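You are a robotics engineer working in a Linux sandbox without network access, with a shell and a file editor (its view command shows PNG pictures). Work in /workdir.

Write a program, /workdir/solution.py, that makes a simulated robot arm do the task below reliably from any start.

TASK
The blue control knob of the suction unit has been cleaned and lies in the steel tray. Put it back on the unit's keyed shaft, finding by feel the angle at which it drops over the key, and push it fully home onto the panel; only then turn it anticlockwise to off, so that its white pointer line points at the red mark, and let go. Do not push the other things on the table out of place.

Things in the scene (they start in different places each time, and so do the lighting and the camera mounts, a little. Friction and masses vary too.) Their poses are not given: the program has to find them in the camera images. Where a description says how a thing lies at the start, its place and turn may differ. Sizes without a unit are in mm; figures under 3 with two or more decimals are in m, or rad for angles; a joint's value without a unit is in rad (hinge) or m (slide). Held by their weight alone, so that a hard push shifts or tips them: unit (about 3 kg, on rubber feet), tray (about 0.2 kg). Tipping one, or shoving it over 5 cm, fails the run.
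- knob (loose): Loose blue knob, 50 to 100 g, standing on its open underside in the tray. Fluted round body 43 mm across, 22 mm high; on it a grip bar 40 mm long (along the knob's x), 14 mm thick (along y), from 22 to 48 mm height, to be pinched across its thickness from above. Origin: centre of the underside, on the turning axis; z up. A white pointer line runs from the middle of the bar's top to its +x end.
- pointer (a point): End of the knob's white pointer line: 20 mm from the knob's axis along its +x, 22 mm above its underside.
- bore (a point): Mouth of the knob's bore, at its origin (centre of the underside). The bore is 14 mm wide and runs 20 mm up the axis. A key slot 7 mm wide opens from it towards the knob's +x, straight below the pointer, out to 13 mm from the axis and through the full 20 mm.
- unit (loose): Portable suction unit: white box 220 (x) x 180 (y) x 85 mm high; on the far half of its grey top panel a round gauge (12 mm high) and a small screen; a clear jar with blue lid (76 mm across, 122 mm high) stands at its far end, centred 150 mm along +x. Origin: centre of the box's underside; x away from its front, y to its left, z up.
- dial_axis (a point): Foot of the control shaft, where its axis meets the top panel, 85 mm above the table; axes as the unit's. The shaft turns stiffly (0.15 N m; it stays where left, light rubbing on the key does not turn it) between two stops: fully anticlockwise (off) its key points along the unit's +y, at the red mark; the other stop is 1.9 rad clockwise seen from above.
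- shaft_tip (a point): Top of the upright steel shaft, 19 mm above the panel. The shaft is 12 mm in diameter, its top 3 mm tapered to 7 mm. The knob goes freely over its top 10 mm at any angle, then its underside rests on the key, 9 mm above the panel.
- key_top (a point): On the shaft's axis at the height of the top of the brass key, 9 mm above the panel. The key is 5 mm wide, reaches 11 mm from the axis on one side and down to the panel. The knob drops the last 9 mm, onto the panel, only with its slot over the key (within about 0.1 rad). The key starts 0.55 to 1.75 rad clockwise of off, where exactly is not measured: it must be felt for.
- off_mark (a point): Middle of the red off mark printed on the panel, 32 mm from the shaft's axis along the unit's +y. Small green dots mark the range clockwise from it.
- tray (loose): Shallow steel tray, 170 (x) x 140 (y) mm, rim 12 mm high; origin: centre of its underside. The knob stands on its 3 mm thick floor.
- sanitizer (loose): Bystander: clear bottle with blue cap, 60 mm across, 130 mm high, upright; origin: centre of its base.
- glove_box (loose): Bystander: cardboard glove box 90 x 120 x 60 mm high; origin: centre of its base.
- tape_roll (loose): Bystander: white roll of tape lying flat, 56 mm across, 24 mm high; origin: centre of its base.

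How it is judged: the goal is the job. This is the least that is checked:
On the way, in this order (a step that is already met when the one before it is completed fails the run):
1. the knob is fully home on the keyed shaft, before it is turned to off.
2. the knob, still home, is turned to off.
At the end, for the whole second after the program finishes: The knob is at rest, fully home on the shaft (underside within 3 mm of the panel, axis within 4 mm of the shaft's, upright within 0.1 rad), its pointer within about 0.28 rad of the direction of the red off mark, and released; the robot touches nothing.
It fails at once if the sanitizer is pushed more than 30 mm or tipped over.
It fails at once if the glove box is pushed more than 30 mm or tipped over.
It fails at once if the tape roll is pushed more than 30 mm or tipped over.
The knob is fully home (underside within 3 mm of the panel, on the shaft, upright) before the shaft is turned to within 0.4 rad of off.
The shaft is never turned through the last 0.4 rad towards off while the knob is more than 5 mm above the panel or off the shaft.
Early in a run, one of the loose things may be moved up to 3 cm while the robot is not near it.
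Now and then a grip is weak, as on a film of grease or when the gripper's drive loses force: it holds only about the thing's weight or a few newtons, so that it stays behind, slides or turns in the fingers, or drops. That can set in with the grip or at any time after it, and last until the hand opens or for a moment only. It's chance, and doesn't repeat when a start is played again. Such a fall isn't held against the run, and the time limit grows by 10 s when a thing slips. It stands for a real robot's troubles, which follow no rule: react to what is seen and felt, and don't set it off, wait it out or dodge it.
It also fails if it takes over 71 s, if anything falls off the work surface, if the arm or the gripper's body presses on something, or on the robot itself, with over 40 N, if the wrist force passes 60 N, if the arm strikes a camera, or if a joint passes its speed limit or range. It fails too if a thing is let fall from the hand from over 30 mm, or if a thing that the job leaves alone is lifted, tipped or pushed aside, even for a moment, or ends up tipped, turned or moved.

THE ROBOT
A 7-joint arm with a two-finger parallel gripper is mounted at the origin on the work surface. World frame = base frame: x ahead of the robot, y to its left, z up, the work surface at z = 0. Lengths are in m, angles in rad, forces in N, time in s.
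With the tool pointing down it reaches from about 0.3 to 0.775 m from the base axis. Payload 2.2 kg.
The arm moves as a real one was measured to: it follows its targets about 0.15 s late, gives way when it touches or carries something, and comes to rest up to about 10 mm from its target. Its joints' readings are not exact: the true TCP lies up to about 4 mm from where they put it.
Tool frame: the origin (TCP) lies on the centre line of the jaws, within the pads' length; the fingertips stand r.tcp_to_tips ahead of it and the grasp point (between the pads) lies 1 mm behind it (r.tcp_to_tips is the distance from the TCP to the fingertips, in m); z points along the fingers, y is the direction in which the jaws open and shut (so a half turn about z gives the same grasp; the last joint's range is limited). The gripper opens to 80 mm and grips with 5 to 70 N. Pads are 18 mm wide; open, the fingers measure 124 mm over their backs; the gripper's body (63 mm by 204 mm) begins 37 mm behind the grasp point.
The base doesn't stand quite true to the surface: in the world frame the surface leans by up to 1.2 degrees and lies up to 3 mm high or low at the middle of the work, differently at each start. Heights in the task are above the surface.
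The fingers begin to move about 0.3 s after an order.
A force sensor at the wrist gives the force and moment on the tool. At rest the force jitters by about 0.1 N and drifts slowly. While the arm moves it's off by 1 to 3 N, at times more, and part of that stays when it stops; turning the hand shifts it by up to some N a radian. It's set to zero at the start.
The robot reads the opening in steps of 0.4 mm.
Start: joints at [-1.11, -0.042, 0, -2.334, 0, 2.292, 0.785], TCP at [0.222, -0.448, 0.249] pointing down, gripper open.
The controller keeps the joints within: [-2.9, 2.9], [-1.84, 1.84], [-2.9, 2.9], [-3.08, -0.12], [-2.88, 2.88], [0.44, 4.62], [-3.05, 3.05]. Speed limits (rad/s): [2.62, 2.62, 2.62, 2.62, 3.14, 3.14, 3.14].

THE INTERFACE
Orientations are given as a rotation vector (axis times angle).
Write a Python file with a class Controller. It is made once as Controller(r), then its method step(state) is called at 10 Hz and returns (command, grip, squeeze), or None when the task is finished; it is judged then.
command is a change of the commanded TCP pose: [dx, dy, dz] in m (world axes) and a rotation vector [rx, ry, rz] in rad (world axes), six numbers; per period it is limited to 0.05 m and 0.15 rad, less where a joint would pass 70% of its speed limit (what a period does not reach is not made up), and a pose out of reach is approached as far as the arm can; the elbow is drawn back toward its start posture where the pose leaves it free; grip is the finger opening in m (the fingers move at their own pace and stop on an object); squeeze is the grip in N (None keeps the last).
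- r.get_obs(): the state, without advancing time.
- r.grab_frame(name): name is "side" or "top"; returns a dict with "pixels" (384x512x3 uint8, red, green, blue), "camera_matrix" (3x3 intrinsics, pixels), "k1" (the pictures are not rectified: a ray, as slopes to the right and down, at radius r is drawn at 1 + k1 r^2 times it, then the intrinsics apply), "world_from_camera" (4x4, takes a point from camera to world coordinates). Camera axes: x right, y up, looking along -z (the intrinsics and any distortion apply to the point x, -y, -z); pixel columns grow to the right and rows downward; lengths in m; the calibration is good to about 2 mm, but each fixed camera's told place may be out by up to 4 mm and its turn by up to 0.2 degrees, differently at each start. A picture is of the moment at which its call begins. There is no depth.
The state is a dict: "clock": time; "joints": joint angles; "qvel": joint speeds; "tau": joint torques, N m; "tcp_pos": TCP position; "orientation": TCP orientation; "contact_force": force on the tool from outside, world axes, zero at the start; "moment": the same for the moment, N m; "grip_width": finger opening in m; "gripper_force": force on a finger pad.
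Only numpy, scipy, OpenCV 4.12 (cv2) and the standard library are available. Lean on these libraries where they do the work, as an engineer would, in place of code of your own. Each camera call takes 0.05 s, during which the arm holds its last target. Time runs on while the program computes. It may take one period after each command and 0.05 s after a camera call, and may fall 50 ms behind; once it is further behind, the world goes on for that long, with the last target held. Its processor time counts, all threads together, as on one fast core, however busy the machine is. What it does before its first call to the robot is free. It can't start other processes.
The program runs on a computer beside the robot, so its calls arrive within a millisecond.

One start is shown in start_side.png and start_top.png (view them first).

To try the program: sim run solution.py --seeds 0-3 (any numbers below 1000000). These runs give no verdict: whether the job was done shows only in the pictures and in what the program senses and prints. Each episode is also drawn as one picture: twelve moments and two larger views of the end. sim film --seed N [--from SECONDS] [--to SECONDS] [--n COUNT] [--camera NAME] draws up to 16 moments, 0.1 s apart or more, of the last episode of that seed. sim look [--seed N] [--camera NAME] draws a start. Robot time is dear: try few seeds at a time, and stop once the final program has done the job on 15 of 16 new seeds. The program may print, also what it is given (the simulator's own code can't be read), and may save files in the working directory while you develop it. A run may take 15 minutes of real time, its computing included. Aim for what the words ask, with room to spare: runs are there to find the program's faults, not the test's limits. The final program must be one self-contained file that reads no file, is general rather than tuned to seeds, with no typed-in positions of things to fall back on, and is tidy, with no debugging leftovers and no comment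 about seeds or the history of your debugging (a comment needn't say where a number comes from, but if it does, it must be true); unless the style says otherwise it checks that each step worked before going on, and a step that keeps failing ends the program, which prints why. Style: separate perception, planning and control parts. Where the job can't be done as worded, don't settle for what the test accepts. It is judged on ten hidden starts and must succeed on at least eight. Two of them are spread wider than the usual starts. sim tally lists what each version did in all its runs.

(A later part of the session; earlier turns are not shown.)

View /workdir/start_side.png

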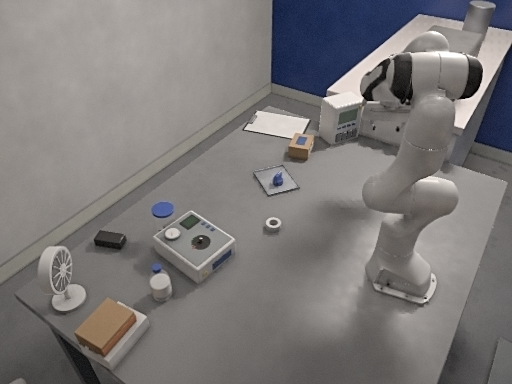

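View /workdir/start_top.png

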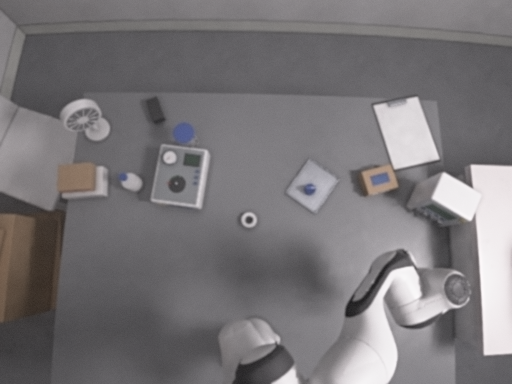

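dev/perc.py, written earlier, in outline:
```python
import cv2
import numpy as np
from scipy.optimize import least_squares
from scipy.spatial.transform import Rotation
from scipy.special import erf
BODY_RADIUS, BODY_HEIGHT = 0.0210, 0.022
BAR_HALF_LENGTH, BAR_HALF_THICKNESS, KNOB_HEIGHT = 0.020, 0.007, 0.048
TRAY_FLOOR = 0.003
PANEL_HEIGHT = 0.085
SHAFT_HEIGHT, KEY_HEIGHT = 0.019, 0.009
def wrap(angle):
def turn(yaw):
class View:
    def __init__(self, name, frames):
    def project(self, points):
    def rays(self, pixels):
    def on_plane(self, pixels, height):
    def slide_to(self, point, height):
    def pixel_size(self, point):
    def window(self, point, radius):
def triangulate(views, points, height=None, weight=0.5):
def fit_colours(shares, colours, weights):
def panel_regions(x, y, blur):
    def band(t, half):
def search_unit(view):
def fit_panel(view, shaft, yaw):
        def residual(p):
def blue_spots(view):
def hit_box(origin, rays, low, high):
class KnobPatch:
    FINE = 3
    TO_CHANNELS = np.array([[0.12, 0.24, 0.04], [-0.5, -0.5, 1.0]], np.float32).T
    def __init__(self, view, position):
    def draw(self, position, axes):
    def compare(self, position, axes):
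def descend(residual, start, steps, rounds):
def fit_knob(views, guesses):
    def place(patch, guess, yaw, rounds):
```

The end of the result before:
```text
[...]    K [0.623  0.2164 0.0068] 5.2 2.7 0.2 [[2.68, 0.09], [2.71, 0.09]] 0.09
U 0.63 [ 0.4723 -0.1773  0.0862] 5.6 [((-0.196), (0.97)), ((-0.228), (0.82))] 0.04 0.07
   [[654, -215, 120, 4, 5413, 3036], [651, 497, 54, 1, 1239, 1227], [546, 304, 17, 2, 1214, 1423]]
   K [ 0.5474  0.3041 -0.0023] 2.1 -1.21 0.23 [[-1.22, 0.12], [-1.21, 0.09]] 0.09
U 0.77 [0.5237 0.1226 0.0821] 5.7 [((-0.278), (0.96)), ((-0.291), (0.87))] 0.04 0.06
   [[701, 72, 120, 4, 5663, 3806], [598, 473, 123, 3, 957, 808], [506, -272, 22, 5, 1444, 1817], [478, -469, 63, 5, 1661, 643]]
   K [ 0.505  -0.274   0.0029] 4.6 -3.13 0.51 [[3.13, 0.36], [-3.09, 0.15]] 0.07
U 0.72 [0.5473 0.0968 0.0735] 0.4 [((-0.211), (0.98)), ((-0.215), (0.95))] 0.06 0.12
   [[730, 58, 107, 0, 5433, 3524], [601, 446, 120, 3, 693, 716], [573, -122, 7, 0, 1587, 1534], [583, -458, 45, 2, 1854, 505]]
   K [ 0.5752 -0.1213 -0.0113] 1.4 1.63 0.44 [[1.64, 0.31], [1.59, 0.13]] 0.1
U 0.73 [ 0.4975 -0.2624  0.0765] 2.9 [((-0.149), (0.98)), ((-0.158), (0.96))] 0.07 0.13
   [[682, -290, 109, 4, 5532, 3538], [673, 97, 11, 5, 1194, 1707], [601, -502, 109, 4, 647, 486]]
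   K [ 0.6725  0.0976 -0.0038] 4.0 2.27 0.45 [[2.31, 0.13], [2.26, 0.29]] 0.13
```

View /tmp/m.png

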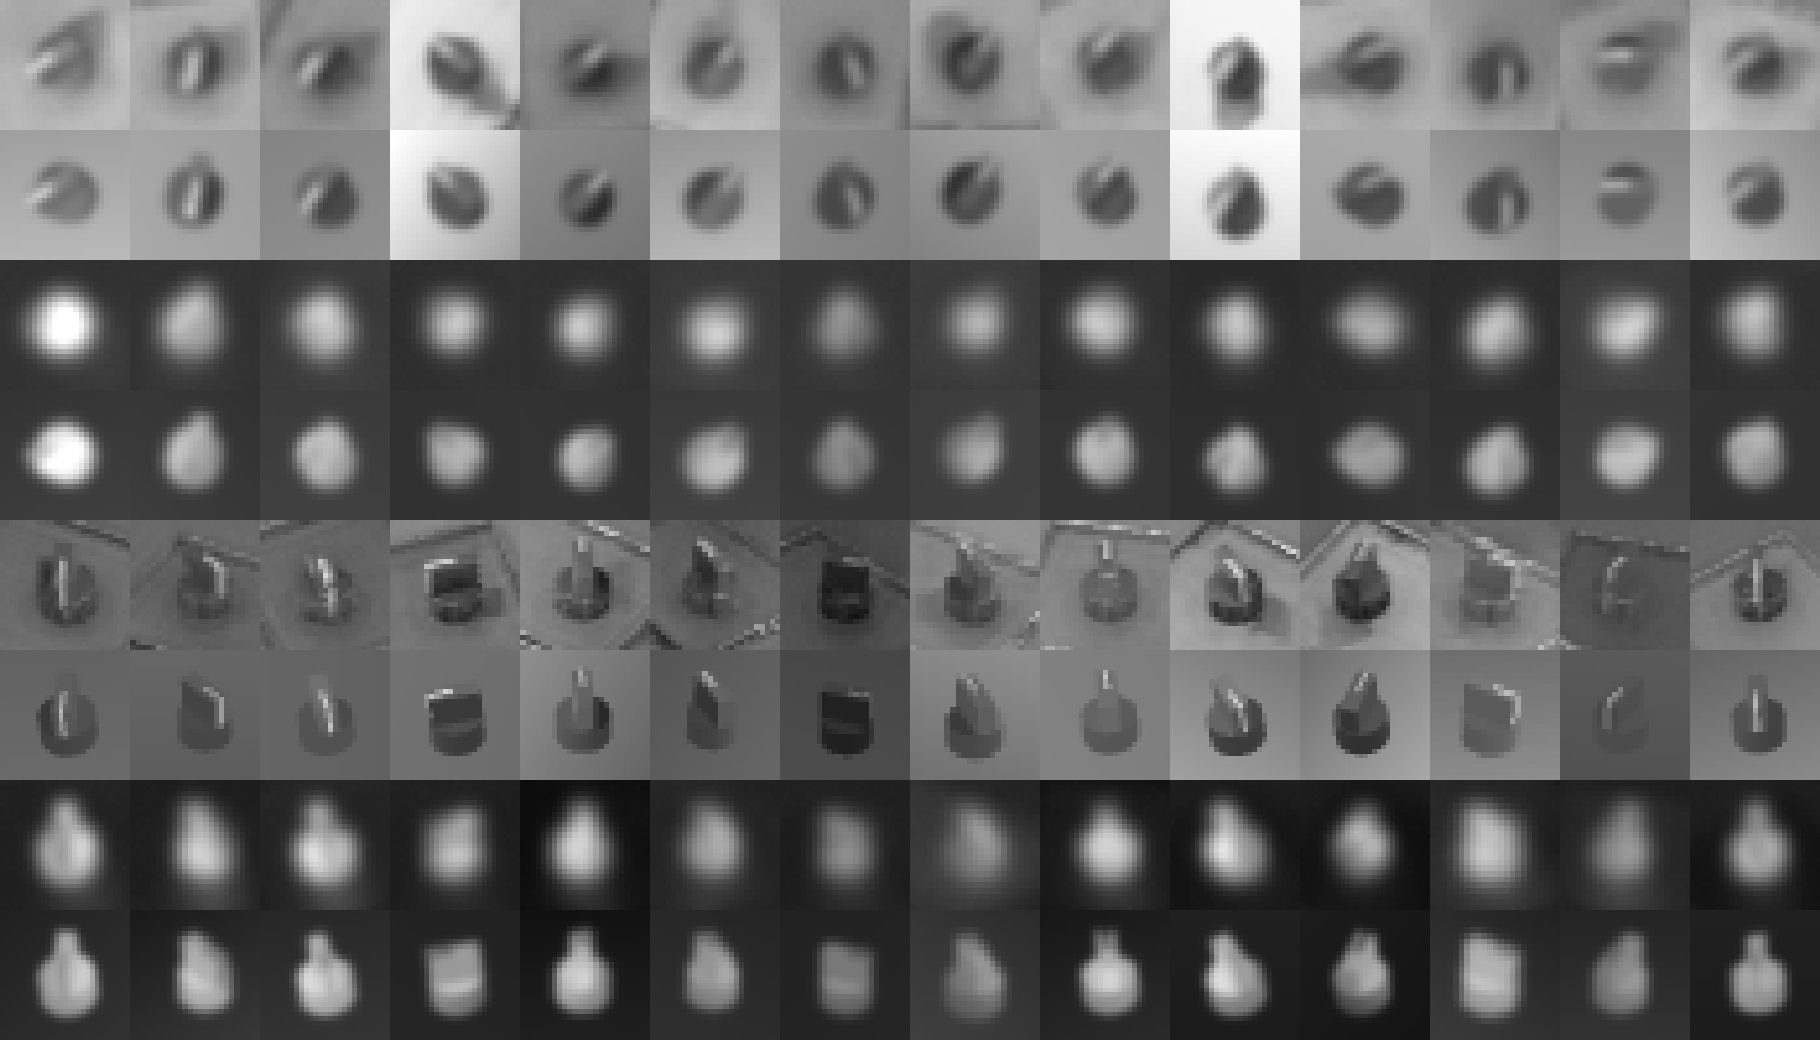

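```bash
cd /workdir; sed -i 's/self.blurs = .*/self.blurs = (0.9, 1.6) if view.name == "top" else (0.3, 1.3)/' dev/perc.py
cat > dev/exp1_tail.py <<'E'

import pickle
def down(yaw): return Rotation.from_matrix(turn(yaw)@np.diag([1.,-1,-1]))
class Controller:
    def __init__(s,r):
        s.r=r;s.log=[];s.fr=[];s.g=s.run();s.grip=.05;s.sq=40;s.tag=''
    def step(s,st):
        s.st=st
        if not s.log: s.p=st['tcp_pos'].copy();s.R=Rotation.from_rotvec(st['orientation']);m=s.R.as_matrix();s.yaw=np.arctan2(m[1,0],m[0,0])
        p0,R0=s.p.copy(),s.R
        try: next(s.g)
        except StopIteration:
            pickle.dump((s.log,s.fr),open('/workdir/data/exp1.pkl','wb'));return None
        s.R=down(s.yaw)
        s.log.append(dict(st,cmd=s.p.copy(),yaw=s.yaw,tag=s.tag))
        return np.r_[s.p-p0,(s.R*R0.inv()).as_rotvec()],s.grip,s.sq
    def look(s,names=('top','side'),n=2):
        V=[View(k,[s.r.grab_frame(k) for _ in range(n)]) for k in names]
        s.fr.append((s.tag,s.r.get_obs(),[dict(v.__dict__) for v in V]));return V
    def move(s,p,yaw,T):
        p0,y0=s.p.copy(),s.yaw;n=int(T*10)
        for i in range(1,n+1):
            u=(1-np.cos(np.pi*i/n))/2;s.p=p0+(p-p0)*u;s.yaw=y0+(yaw-y0)*u;yield
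    def wait(s,n):
        for _ in range(n): yield
    def settle(s,p,n=10):
        yield from s.wait(4)
        for _ in range(n):
            s.p=s.p+.3*(p-s.st['tcp_pos']);yield
    def touch(s,F,n=60):
        f0=s.st['contact_force'][2]
        for _ in range(n):
            if s.st['contact_force'][2]-f0>F:break
            s.p=s.p-[0,0,.0015];yield
    def run(s):
        V=s.look();sc,sh,yaw=search_unit(V[0]);f=[fit_panel(v,sh,yaw) for v in V]
        U,_=triangulate(V,[q[0] for q in f],.085);uy=f[0][1]
        c=[]
        for a,aa in blue_spots(V[0]):
            for b,bb in blue_spots(V[1]):
                p,m=triangulate(V,[V[0].on_plane(a,0),V[1].on_plane(b,0)])
                if m<.015 and -.02<p[2]<.2: c.append(p)
        k=min(c,key=lambda q:abs(q[2]-.02))
        pl,ky,mar,_=fit_knob(V,[v.slide_to(k,.023)-[0,0,.02] for v in V]);K,_=triangulate(V,pl,.003)
        print(U,uy,K,ky)
        mid=.785+np.arctan2(K[1],K[0]);ky=mid+wrap(ky-mid)
        s.tag='go';yield from s.move(np.r_[K[:2],.2],ky,3.5)
        yield from s.move(K+[0,0,.08],ky,1);s.tag='settle';yield from s.settle(K+[0,0,.08]);s.look()
        s.tag='down';yield from s.move(s.p-[0,0,.034],ky,.8);s.grip=.022;yield from s.wait(8)
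        s.tag='touch';yield from s.touch(7);yield from s.wait(5);s.look()
        s.tag='up';yield from s.move(s.p+[0,0,.006],ky,.5);s.grip=0;yield from s.wait(10)
        z0=s.st['tcp_pos'][2]
        s.tag='lift';yield from s.move(s.p+[0,0,.13],ky,1.2);yield from s.wait(5);s.look()
        spot=U+turn(uy)@[-.04,.04,0];spot[2]=z0+.082+.03
        s.tag='carry';yield from s.move(spot,uy+1.57-1.9,2.5);yield from s.settle(spot);s.look()
        yield from s.move(s.p,uy+1.57-.3,1.6);yield from s.settle(spot);s.look()
        s.tag='panel';yield from s.touch(8);yield from s.wait(5);s.look()
        zp=s.st['tcp_pos'][2]
        s.tag='press';yield from s.move(s.p-[0,0,.005],s.yaw,1);yield from s.wait(4)
        yield from s.move(s.p+[0,0,.04],s.yaw,1)
        s.tag='over';t=np.r_[U[:2],zp+.028];yield from s.move(t,s.yaw,1);yield from s.settle(t);s.look()
        s.tag='enter';yield from s.touch(8);yield from s.wait(5);s.look();print(s.st['tcp_pos'][2]-zp)
        s.tag='sweep';yield from s.move(s.p,uy+1.57-1.9,5);s.look();print(s.st['tcp_pos'][2]-zp)
E
cat dev/perc.py dev/exp1_tail.py > dev/exp1.py; sim run dev/exp1.py --seeds 0
cat > dev/plot.py <<'E'
import cv2,numpy as np
from scipy.spatial.transform import Rotation
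def plot(t,series,tags,fn='/tmp/p.png',W=1800,H=190):
    out=[]
    for name,Y in series:
        Y=np.asarray(Y,float).reshape(len(t),-1);im=np.full((H,W,3),255,np.uint8)
        lo,hi=np.nanmin(Y),np.nanmax(Y);hi+=1e-9
        X=((t-t[0])/(t[-1]-t[0])*(W-60)+55).astype(int);f=lambda y:(H-10-(y-lo)/(hi-lo)*(H-25))
        for s in range(int(t[0])+1,int(t[-1])+1):
            x=int(np.interp(s,t,X));cv2.line(im,(x,0),(x,H),(235,235,235));cv2.putText(im,str(s),(x,H-2),0,.35,(90,90,90))
        for i in range(len(t)):
            if i==0 or tags[i]!=tags[i-1]: cv2.line(im,(X[i],0),(X[i],H),(170,170,170));cv2.putText(im,tags[i][:9],(X[i]+2,22+10*(i%3)),0,.38,(0,0,0))
        if lo<0<hi: cv2.line(im,(55,int(f(0))),(W,int(f(0))),(200,200,200))
        for y,c in zip(Y.T,[(0,0,220),(0,160,0),(220,0,0),(0,0,0)]): cv2.polylines(im,[np.c_[X,f(y)].astype(np.int32)],False,c,1,cv2.LINE_AA)
        for v in np.linspace(lo,hi,5): cv2.putText(im,'%.3g'%v,(0,int(f(v))+3),0,.4,(0,0,0))
        cv2.putText(im,name,(60,10),0,.45,(120,0,120));out.append(im)
    cv2.imwrite(fn,np.vstack(out))
def std(log):
    g=lambda k:np.array([l[k] for l in log]);t=g('clock');R=Rotation.from_rotvec(g('orientation')).as_matrix()
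    ye=(np.arctan2(R[:,1,0],R[:,0,0])-g('yaw')+np.pi)%(2*np.pi)-np.pi
    plot(t,[('pos-cmd mm',np.clip((g('tcp_pos')-g('cmd'))*1e3,-15,15)),('z',g('tcp_pos')[:,2].clip(0,.18)*1e3),('F',g('contact_force')),('M',g('moment')),('tilt x,y; yaw err',np.c_[R[:,0,2],R[:,1,2],ye.clip(-.1,.1)]),('width, force',np.c_[g('grip_width')*1e3,g('gripper_force')])],g('tag'))
E
python3 -c "
import sys;sys.path.insert(0,'dev');import plot,pickle
plot.std(pickle.load(open('data/exp1.pkl','rb'))[0])"
```

View /tmp/p.png

```text
seed 0: ran (38.45 s, 0.25 s of it while the program computed)
  peaks (forces smoothed over 0.04 s; joint_speed as a share of its limit): {'wrist_N': 15.63, 'joint_speed': 0.63}
  printed:
    [0.4929957  0.24223689 0.08318492] -0.28529926267744143 [ 0.69021671 -0.12390509 -0.00242962] 2.8938397378800236
    0.018147657358329225
    0.018258962083572097
seed 0 drawn, picture: /workdir/pics/film_15_0.png
1 run
```

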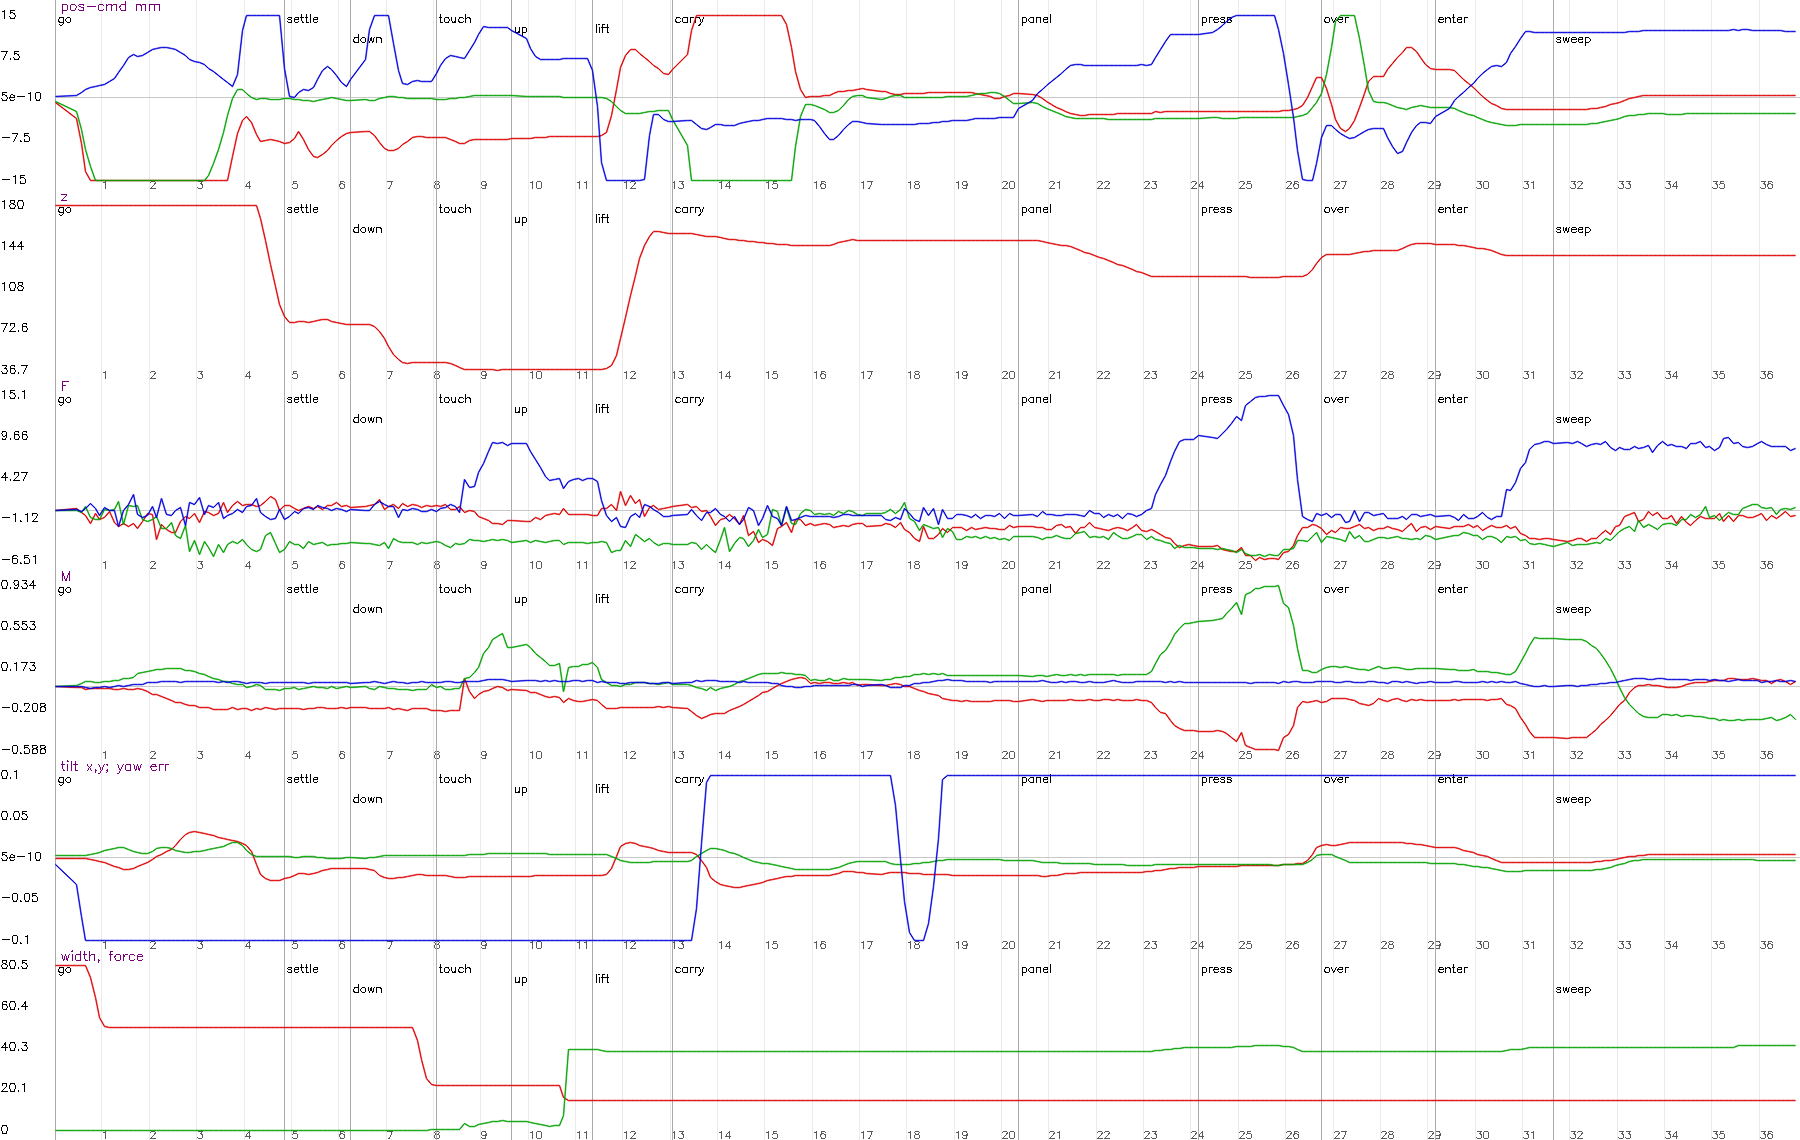

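```bash
cd /workdir; cat > dev/v5.py <<'E'
import sys;sys.path.insert(0,'dev')
from perc import *
import pickle
log,fr=pickle.load(open('data/exp1.pkl','rb'))
T=[]
for tag,st,vs in fr[1:]:
    col=[]
    for d in vs:
        v=View.__new__(View);v.__dict__=d
        u,w=v.project(st['tcp_pos']-[0,0,.01]).astype(int)
        col.append(cv2.resize(v.image[w-30:w+30,u-30:u+30],None,fx=6,fy=6,interpolation=cv2.INTER_CUBIC))
    T.append(np.vstack(col))
    print(tag,st['tcp_pos'].round(4),st['joints'].round(3))
T+=[T[0]*0]*(10-len(T))
cv2.imwrite('/tmp/m.png',np.vstack([np.hstack(T[:5]),np.hstack(T[5:10])])[...,::-1].clip(0,255).astype(np.uint8))
np.set_printoptions(suppress=True,linewidth=200)
for l in log[150:330:2]:
    R=Rotation.from_rotvec(l['orientation']).as_matrix()
    print(round(l['clock'],1),l['tag'],(l['tcp_pos']*1e3).round(1),((l['tcp_pos']-l['cmd'])*1e3).round(1),round(wrap(np.arctan2(R[1,0],R[0,0])-l['yaw']),3),l['contact_force'].round(1),l['moment'].round(3))
E
python3 dev/v5.py
```

View /tmp/m.png

View /workdir/pics/film_15_0.png

```text
settle [ 0.6916 -0.124   0.0765] [-0.259  0.798  0.099 -1.54  -0.101  2.32  -1.962]
touch [ 0.6903 -0.1233  0.0368] [-0.207  0.872  0.036 -1.515 -0.039  2.364 -1.997]
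lift [ 0.7019 -0.1259  0.1556] [-0.197  0.688  0.025 -1.51  -0.025  2.205 -2.004]
carry [0.4659 0.2919 0.1488] [ 0.674  0.278 -0.115 -2.206  0.061  2.461  1.558]
carry [0.466  0.291  0.1492] [ 0.477  0.275  0.08  -2.207 -0.022  2.461  0.048]
panel [0.463  0.2882 0.1177] [ 0.523  0.329  0.033 -2.23  -0.022  2.545  0.045]
over [0.4917 0.2419 0.1461] [ 0.478  0.268 -0.019 -2.235 -0.012  2.512 -0.065]
enter [0.4845 0.239  0.1358] [ 0.478  0.278 -0.018 -2.249 -0.012  2.514 -0.065]
sweep [0.4869 0.2409 0.1359] [ 0.571  0.282 -0.109 -2.249  0.044  2.531  1.473]
15.9 carry [466.  290.5 145. ] [ 0.1 -1.4 -4.1] 0.379 [-1.7 -0.1 -0.8] [0.027 0.052 0.001]
16.1 carry [466.1 290.5 145. ] [ 0.3 -1.8 -5.3] 0.366 [-1.8 -0.5 -0.9] [0.024 0.055 0.003]
16.4 carry [466.1 290.5 145.1] [ 0.4 -2.6 -7.6] 0.363 [-1.9 -0.4 -0.8] [0.031 0.074 0.011]
16.6 carry [466.5 291.3 147.2] [ 1.1 -2.4 -7. ] 0.361 [-2.1 -0.2 -0.8] [0.022 0.055 0.01 ]
16.8 carry [466.3 292.8 149.3] [ 1.3 -0.4 -4.9] 0.36 [-2.2 -0.1 -0.6] [0.027 0.06  0.01 ]
16.9 carry [466.3 293.  149.6] [ 1.5  0.3 -4.3] 0.358 [-1.7 -0.6 -0.7] [0.009 0.065 0.014]
17.1 carry [466.1 292.4 149.1] [ 1.4 -0.  -4.8] 0.342 [-2.2 -0.5 -0.7] [0.013 0.059 0.009]
17.6 carry [465.8 292.1 149. ] [ 1.1 -0.2 -4.8] 0.225 [-1.7 -0.2 -1.3] [0.006 0.059 0.005]
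17.8 carry [465.2 292.8 148.9] [ 0.5  0.4 -4.9] 0.063 [-2.2 -0.4 -1. ] [ 0.025  0.085 -0.009]
17.9 carry [465.4 292.5 148.9] [ 0.7  0.1 -5. ] -0.054 [-2.6  1.   0.2] [0.001 0.087 0.008]
18.1 carry [465.5 292.3 149. ] [ 0.8 -0.  -4.9] -0.111 [-3.8 -1.4 -1.3] [-0.024  0.105  0.023]
18.4 carry [465.5 292.4 149.1] [ 0.8 -0.  -4.8] -0.107 [-2.2 -1.8  0.3] [-0.053  0.114  0.03 ]
18.6 carry [465.6 292.4 149.2] [ 0.9  0.  -4.6] -0.035 [-3.7 -2.4  0.2] [-0.08   0.117  0.044]
18.8 carry [465.6 292.4 149.4] [ 0.9  0.1 -4.4] 0.094 [-2.4 -3.6  0.2] [-0.109  0.116  0.055]
18.9 carry [465.6 292.5 149.6] [ 0.9  0.1 -4.2] 0.243 [-2.3 -2.8 -1.1] [-0.128  0.099  0.053]
19.1 carry [465.6 292.5 149.6] [ 0.9  0.2 -4.2] 0.305 [-2.3 -3.8 -0.6] [-0.138  0.101  0.054]
19.4 carry [465.6 292.5 149.6] [ 0.8  0.4 -4. ] 0.317 [-2.3 -3.6 -1. ] [-0.14   0.103  0.043]
19.6 carry [465.6 292.5 149.6] [ 0.6  0.7 -3.8] 0.319 [-2.4 -3.7 -1.1] [-0.137  0.097  0.046]
19.8 carry [465.4 292.4 149.4] [ 0.1  0.9 -3.8] 0.321 [-2.4 -3.7 -0.7] [-0.141  0.1    0.039]
19.9 carry [465.4 292.1 149.3] [-0.1  0.7 -3.7] 0.322 [-2.5 -3.8 -0.5] [-0.132  0.095  0.045]
20.1 carry [466.  291.1 149.2] [ 0.4 -0.5 -3.6] 0.322 [-2.  -3.9 -0.4] [-0.134  0.101  0.045]
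20.4 panel [466.2 290.8 149.2] [ 0.7 -1.1 -2.1] 0.322 [-2.2 -3.5 -0.7] [-0.139  0.095  0.041]
20.8 panel [465.8 290.9 148.9] [ 0.3 -1.1  0.6] 0.323 [-2.3 -3.6 -0.8] [-0.128  0.096  0.043]
20.9 panel [464.7 289.9 147.5] [-0.8 -2.   2.2] 0.323 [-2.5 -3.6 -0.5] [-0.136  0.094  0.042]
21.1 panel [463.7 289.3 145.9] [-1.7 -2.7  3.6] 0.323 [-2.  -3.3 -0.7] [-0.13   0.105  0.039]
21.4 panel [462.9 288.6 144.4] [-2.6 -3.4  5.1] 0.324 [-2.3 -3.7 -0.5] [-0.128  0.101  0.039]
21.6 panel [462.3 288.1 142.4] [-3.2 -3.8  6.1] 0.324 [-3.  -3.1 -0.5] [-0.127  0.101  0.046]
21.8 panel [462.3 288.  139.2] [-3.2 -3.9  5.9] 0.325 [-2.3 -2.7 -0.8] [-0.129  0.1    0.037]
21.9 panel [462.4 288.1 136.1] [-3.1 -3.9  5.8] 0.325 [-2.3 -3.4 -0.5] [-0.127  0.106  0.037]
22.1 panel [462.4 288.  133.1] [-3.  -3.9  5.8] 0.325 [-2.5 -3.4 -1. ] [-0.127  0.105  0.034]
22.4 panel [462.5 288.  130.2] [-3.  -3.9  5.9] 0.325 [-2.4 -3.  -0.8] [-0.128  0.11   0.051]
22.6 panel [462.5 288.  127.2] [-3.  -4.   5.9] 0.326 [-2.4 -3.7 -1.1] [-0.129  0.111  0.035]
22.8 panel [462.5 287.9 124.2] [-3.  -4.   5.9] 0.326 [-2.3 -3.4 -0.6] [-0.128  0.105  0.039]
22.9 panel [462.5 287.9 121.2] [-2.9 -4.   5.9] 0.326 [-2.7 -3.2 -0.6] [-0.129  0.111  0.047]
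23.1 panel [462.5 287.9 118.2] [-2.9 -4.   5.9] 0.326 [-2.5 -3.4  0.2] [-0.154  0.139  0.043]
23.4 panel [462.8 288.1 118. ] [-2.6 -3.9  8.7] 0.327 [-3.1 -3.9  3.3] [-0.239  0.29   0.04 ]
23.6 panel [462.9 288.1 117.8] [-2.6 -3.8 11.5] 0.327 [-3.7 -4.3  6.4] [-0.314  0.401  0.04 ]
23.8 panel [463.  288.2 117.7] [-2.5 -3.8 11.4] 0.327 [-4.9 -4.7  9. ] [-0.389  0.528  0.041]
23.9 panel [463.  288.2 117.7] [-2.5 -3.7 11.4] 0.327 [-4.5 -4.9  9.3] [-0.411  0.575  0.031]
24.1 press [463.  288.2 117.7] [-2.5 -3.7 11.5] 0.328 [-4.7 -5.   9.8] [-0.415  0.595  0.034]
24.6 press [463.  288.2 117.7] [-2.5 -3.7 12.4] 0.328 [-4.6 -5.1  9.4] [-0.407  0.614  0.037]
24.8 press [463.  288.2 117.6] [-2.5 -3.7 13.8] 0.328 [-5.2 -5.2 10.5] [-0.44   0.668  0.032]
24.9 press [462.9 288.2 117.6] [-2.5 -3.7 15.2] 0.328 [-5.4 -5.6 12.2] [-0.512  0.775  0.031]
25.1 press [463.  288.2 117.5] [-2.5 -3.7 16.1] 0.328 [-6.  -5.7 13.7] [-0.549  0.849  0.033]
25.4 press [463.  288.2 117.5] [-2.5 -3.7 16.2] 0.329 [-6.5 -5.9 14.7] [-0.58   0.898  0.036]
25.6 press [463.  288.2 117.5] [-2.5 -3.7 16.2] 0.329 [-6.4 -6.1 14.9] [-0.579  0.918  0.031]
25.8 press [463.  288.2 117.5] [-2.5 -3.7 15.2] 0.329 [-6.4 -5.9 15.1] [-0.586  0.919  0.032]
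25.9 press [463.1 288.3 117.5] [-2.4 -3.7  7.9] 0.329 [-5.6 -5.2 13.7] [-0.473  0.766  0.047]
26.1 press [463.2 288.3 117.6] [-2.2 -3.6 -3.7] 0.329 [-4.7 -5.1  9.7] [-0.363  0.561  0.042]
26.4 press [464.  288.6 118.2] [ -1.5  -3.4 -14.8] 0.329 [-2.3 -3.9 -0.8] [-0.136  0.145  0.038]
26.6 press [467.5 290.  123.8] [  2.   -1.9 -16.5] 0.329 [-1.9 -3.5 -1.5] [-0.137  0.131  0.038]
26.8 over [469.7 291.4 134.1] [ 3.6  0.7 -7.3] 0.329 [-2.4 -4.2 -0.7] [-0.149  0.15   0.043]
26.9 over [469.9 290.8 137.1] [-1.3  9.1 -5.1] 0.33 [-2.6 -3.5 -1. ] [-0.115  0.178  0.04 ]
27.1 over [473.7 284.1 137. ] [-5.6 17.  -6.5] 0.33 [-2.2 -3.9 -0.6] [-0.113  0.176  0.039]
27.4 over [481.7 270.3 137.3] [-5.7 17.9 -7.5] 0.329 [-2.4 -2.8 -1.5] [-0.121  0.171  0.039]
27.6 over [490.4 254.2 138.8] [-1.9 10.7 -6.8] 0.328 [-1.9 -3.3 -1.5] [-0.161  0.156  0.038]
27.8 over [495.8 243.5 139.9] [ 2.8  1.3 -5.8] 0.329 [-2.3 -4.1 -0.3] [-0.178  0.148  0.039]
27.9 over [496.9 241.4 140.1] [ 3.9 -0.9 -5.6] 0.331 [-2.3 -3.5 -0.5] [-0.112  0.179  0.038]
28.1 over [496.9 241.3 140.1] [ 5.  -1.2 -7.3] 0.331 [-2.1 -3.8 -1.1] [-0.145  0.159  0.027]
28.4 over [496.8 241.3 140.5] [  7.2  -1.7 -10.1] 0.331 [-2.6 -3.4 -1. ] [-0.117  0.176  0.039]
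28.6 over [496.4 241.4 144. ] [ 9.  -2.2 -8.2] 0.331 [-2.2 -3.8 -1.2] [-0.139  0.158  0.039]
28.8 over [494.5 242.2 146.8] [ 8.4 -1.6 -5. ] 0.334 [-2.8 -3.7 -0.6] [-0.132  0.159  0.029]
28.9 over [492.3 242.2 146.6] [ 6.1 -1.6 -4.6] 0.335 [-2.2 -3.3 -0.6] [-0.135  0.166  0.034]
29.1 enter [491.7 242.  146.1] [ 5.1 -1.9 -3.4] 0.335 [-2.1 -3.8 -0.8] [-0.135  0.16   0.035]
29.6 enter [491.5 241.8 145.9] [ 4.9 -2.  -0.6] 0.335 [-2.2 -3.3 -0.9] [-0.125  0.15   0.04 ]
29.8 enter [489.9 241.1 144.5] [ 3.3 -2.7  1. ] 0.336 [-2.1 -2.9 -0.6] [-0.123  0.146  0.037]
29.9 enter [488.4 240.5 143.1] [ 1.8 -3.4  2.6] 0.336 [-2.2 -3.3 -1.1] [-0.122  0.15   0.031]
30.1 enter [486.9 239.8 141.8] [ 0.3 -4.   4.3] 0.336 [-2.6 -3.8 -0.4] [-0.121  0.14   0.043]
30.4 enter [485.6 239.3 140.1] [-1.  -4.5  5.6] 0.336 [-2.  -3.5 -1.2] [-0.123  0.128  0.041]
30.6 enter [484.6 238.8 137.2] [-2.  -5.   5.7] 0.336 [-2.3 -4.3 -0.8] [-0.115  0.119  0.044]
30.8 enter [484.4 238.8 136.4] [-2.2 -5.   7.9] 0.336 [-2.4 -3.5  2.5] [-0.179  0.108  0.033]
30.9 enter [484.4 238.8 136.2] [-2.2 -5.  10.7] 0.336 [-3.  -4.   5.4] [-0.286  0.223  0.028]
31.1 enter [484.5 238.9 136. ] [-2.1 -4.9 12. ] 0.336 [-3.7 -4.3  7.9] [-0.414  0.38   0.007]
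31.4 enter [484.5 238.9 135.8] [-2.1 -4.9 11.8] 0.337 [-3.9 -4.3  8.7] [-0.471  0.444  0.002]
31.6 enter [484.5 238.9 135.8] [-2.1 -4.9 11.8] 0.337 [-3.8 -4.6  9. ] [-0.468  0.436 -0.001]
31.9 sweep [484.5 239.  135.8] [-2.1 -4.9 11.8] 0.343 [-4.1 -4.2  8.8] [-0.479  0.431  0.007]
32.1 sweep [484.5 239.  135.8] [-2.1 -4.9 11.8] 0.362 [-3.6 -4.5  9. ] [-0.477  0.432 -0.   ]
32.4 sweep [484.5 239.  135.8] [-2.1 -4.9 11.8] 0.391 [-4.1 -4.4  8.4] [-0.473  0.409  0.006]
32.5 sweep [484.7 239.1 135.8] [-1.9 -4.7 11.8] 0.413 [-3.7 -4.3  8.7] [-0.399  0.35   0.019]
32.8 sweep [485.  239.4 135.8] [-1.6 -4.4 11.8] 0.431 [-2.7 -3.7  9. ] [-0.319  0.237  0.024]
33.0 sweep [485.5 239.8 135.9] [-1.1 -4.  11.9] 0.447 [-2.1 -3.3  7.9] [-0.214  0.073  0.037]
33.1 sweep [486.  240.3 135.9] [-0.6 -3.5 11.9] 0.462 [-0.8 -2.4  7.9] [-0.133 -0.1    0.057]
33.4 sweep [486.6 240.6 136. ] [-0.  -3.2 12. ] 0.474 [-0.4 -2.7  8.3] [-0.013 -0.211  0.07 ]
33.5 sweep [486.9 240.8 136.1] [ 0.3 -3.  12.1] 0.485 [-1.2 -2.3  8.3] [ 0.011 -0.283  0.07 ]
33.8 sweep [487.  240.9 136.2] [ 0.4 -3.  12.2] 0.494 [-0.6 -2.2  7.5] [ 0.007 -0.292  0.065]
34.0 sweep [487.  240.8 136.2] [ 0.4 -3.  12.2] 0.5 [-1.1 -1.9  9. ] [-0.004 -0.265  0.072]
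34.1 sweep [487.  240.8 136.2] [ 0.4 -3.  12.2] 0.505 [-0.7 -1.7  8.5] [-0.01  -0.269  0.064]
34.4 sweep [487.  240.8 136.2] [ 0.4 -3.  12.2] 0.507 [-0.8 -1.3  8.3] [ 0.002 -0.277  0.061]
34.5 sweep [487.  240.8 136.2] [ 0.4 -3.  12.2] 0.506 [-2.  -0.6  8.8] [ 0.027 -0.266  0.054]
34.8 sweep [487.  240.9 136.2] [ 0.4 -2.9 12.2] 0.504 [-0.9 -0.6  9. ] [ 0.038 -0.278  0.059]
```

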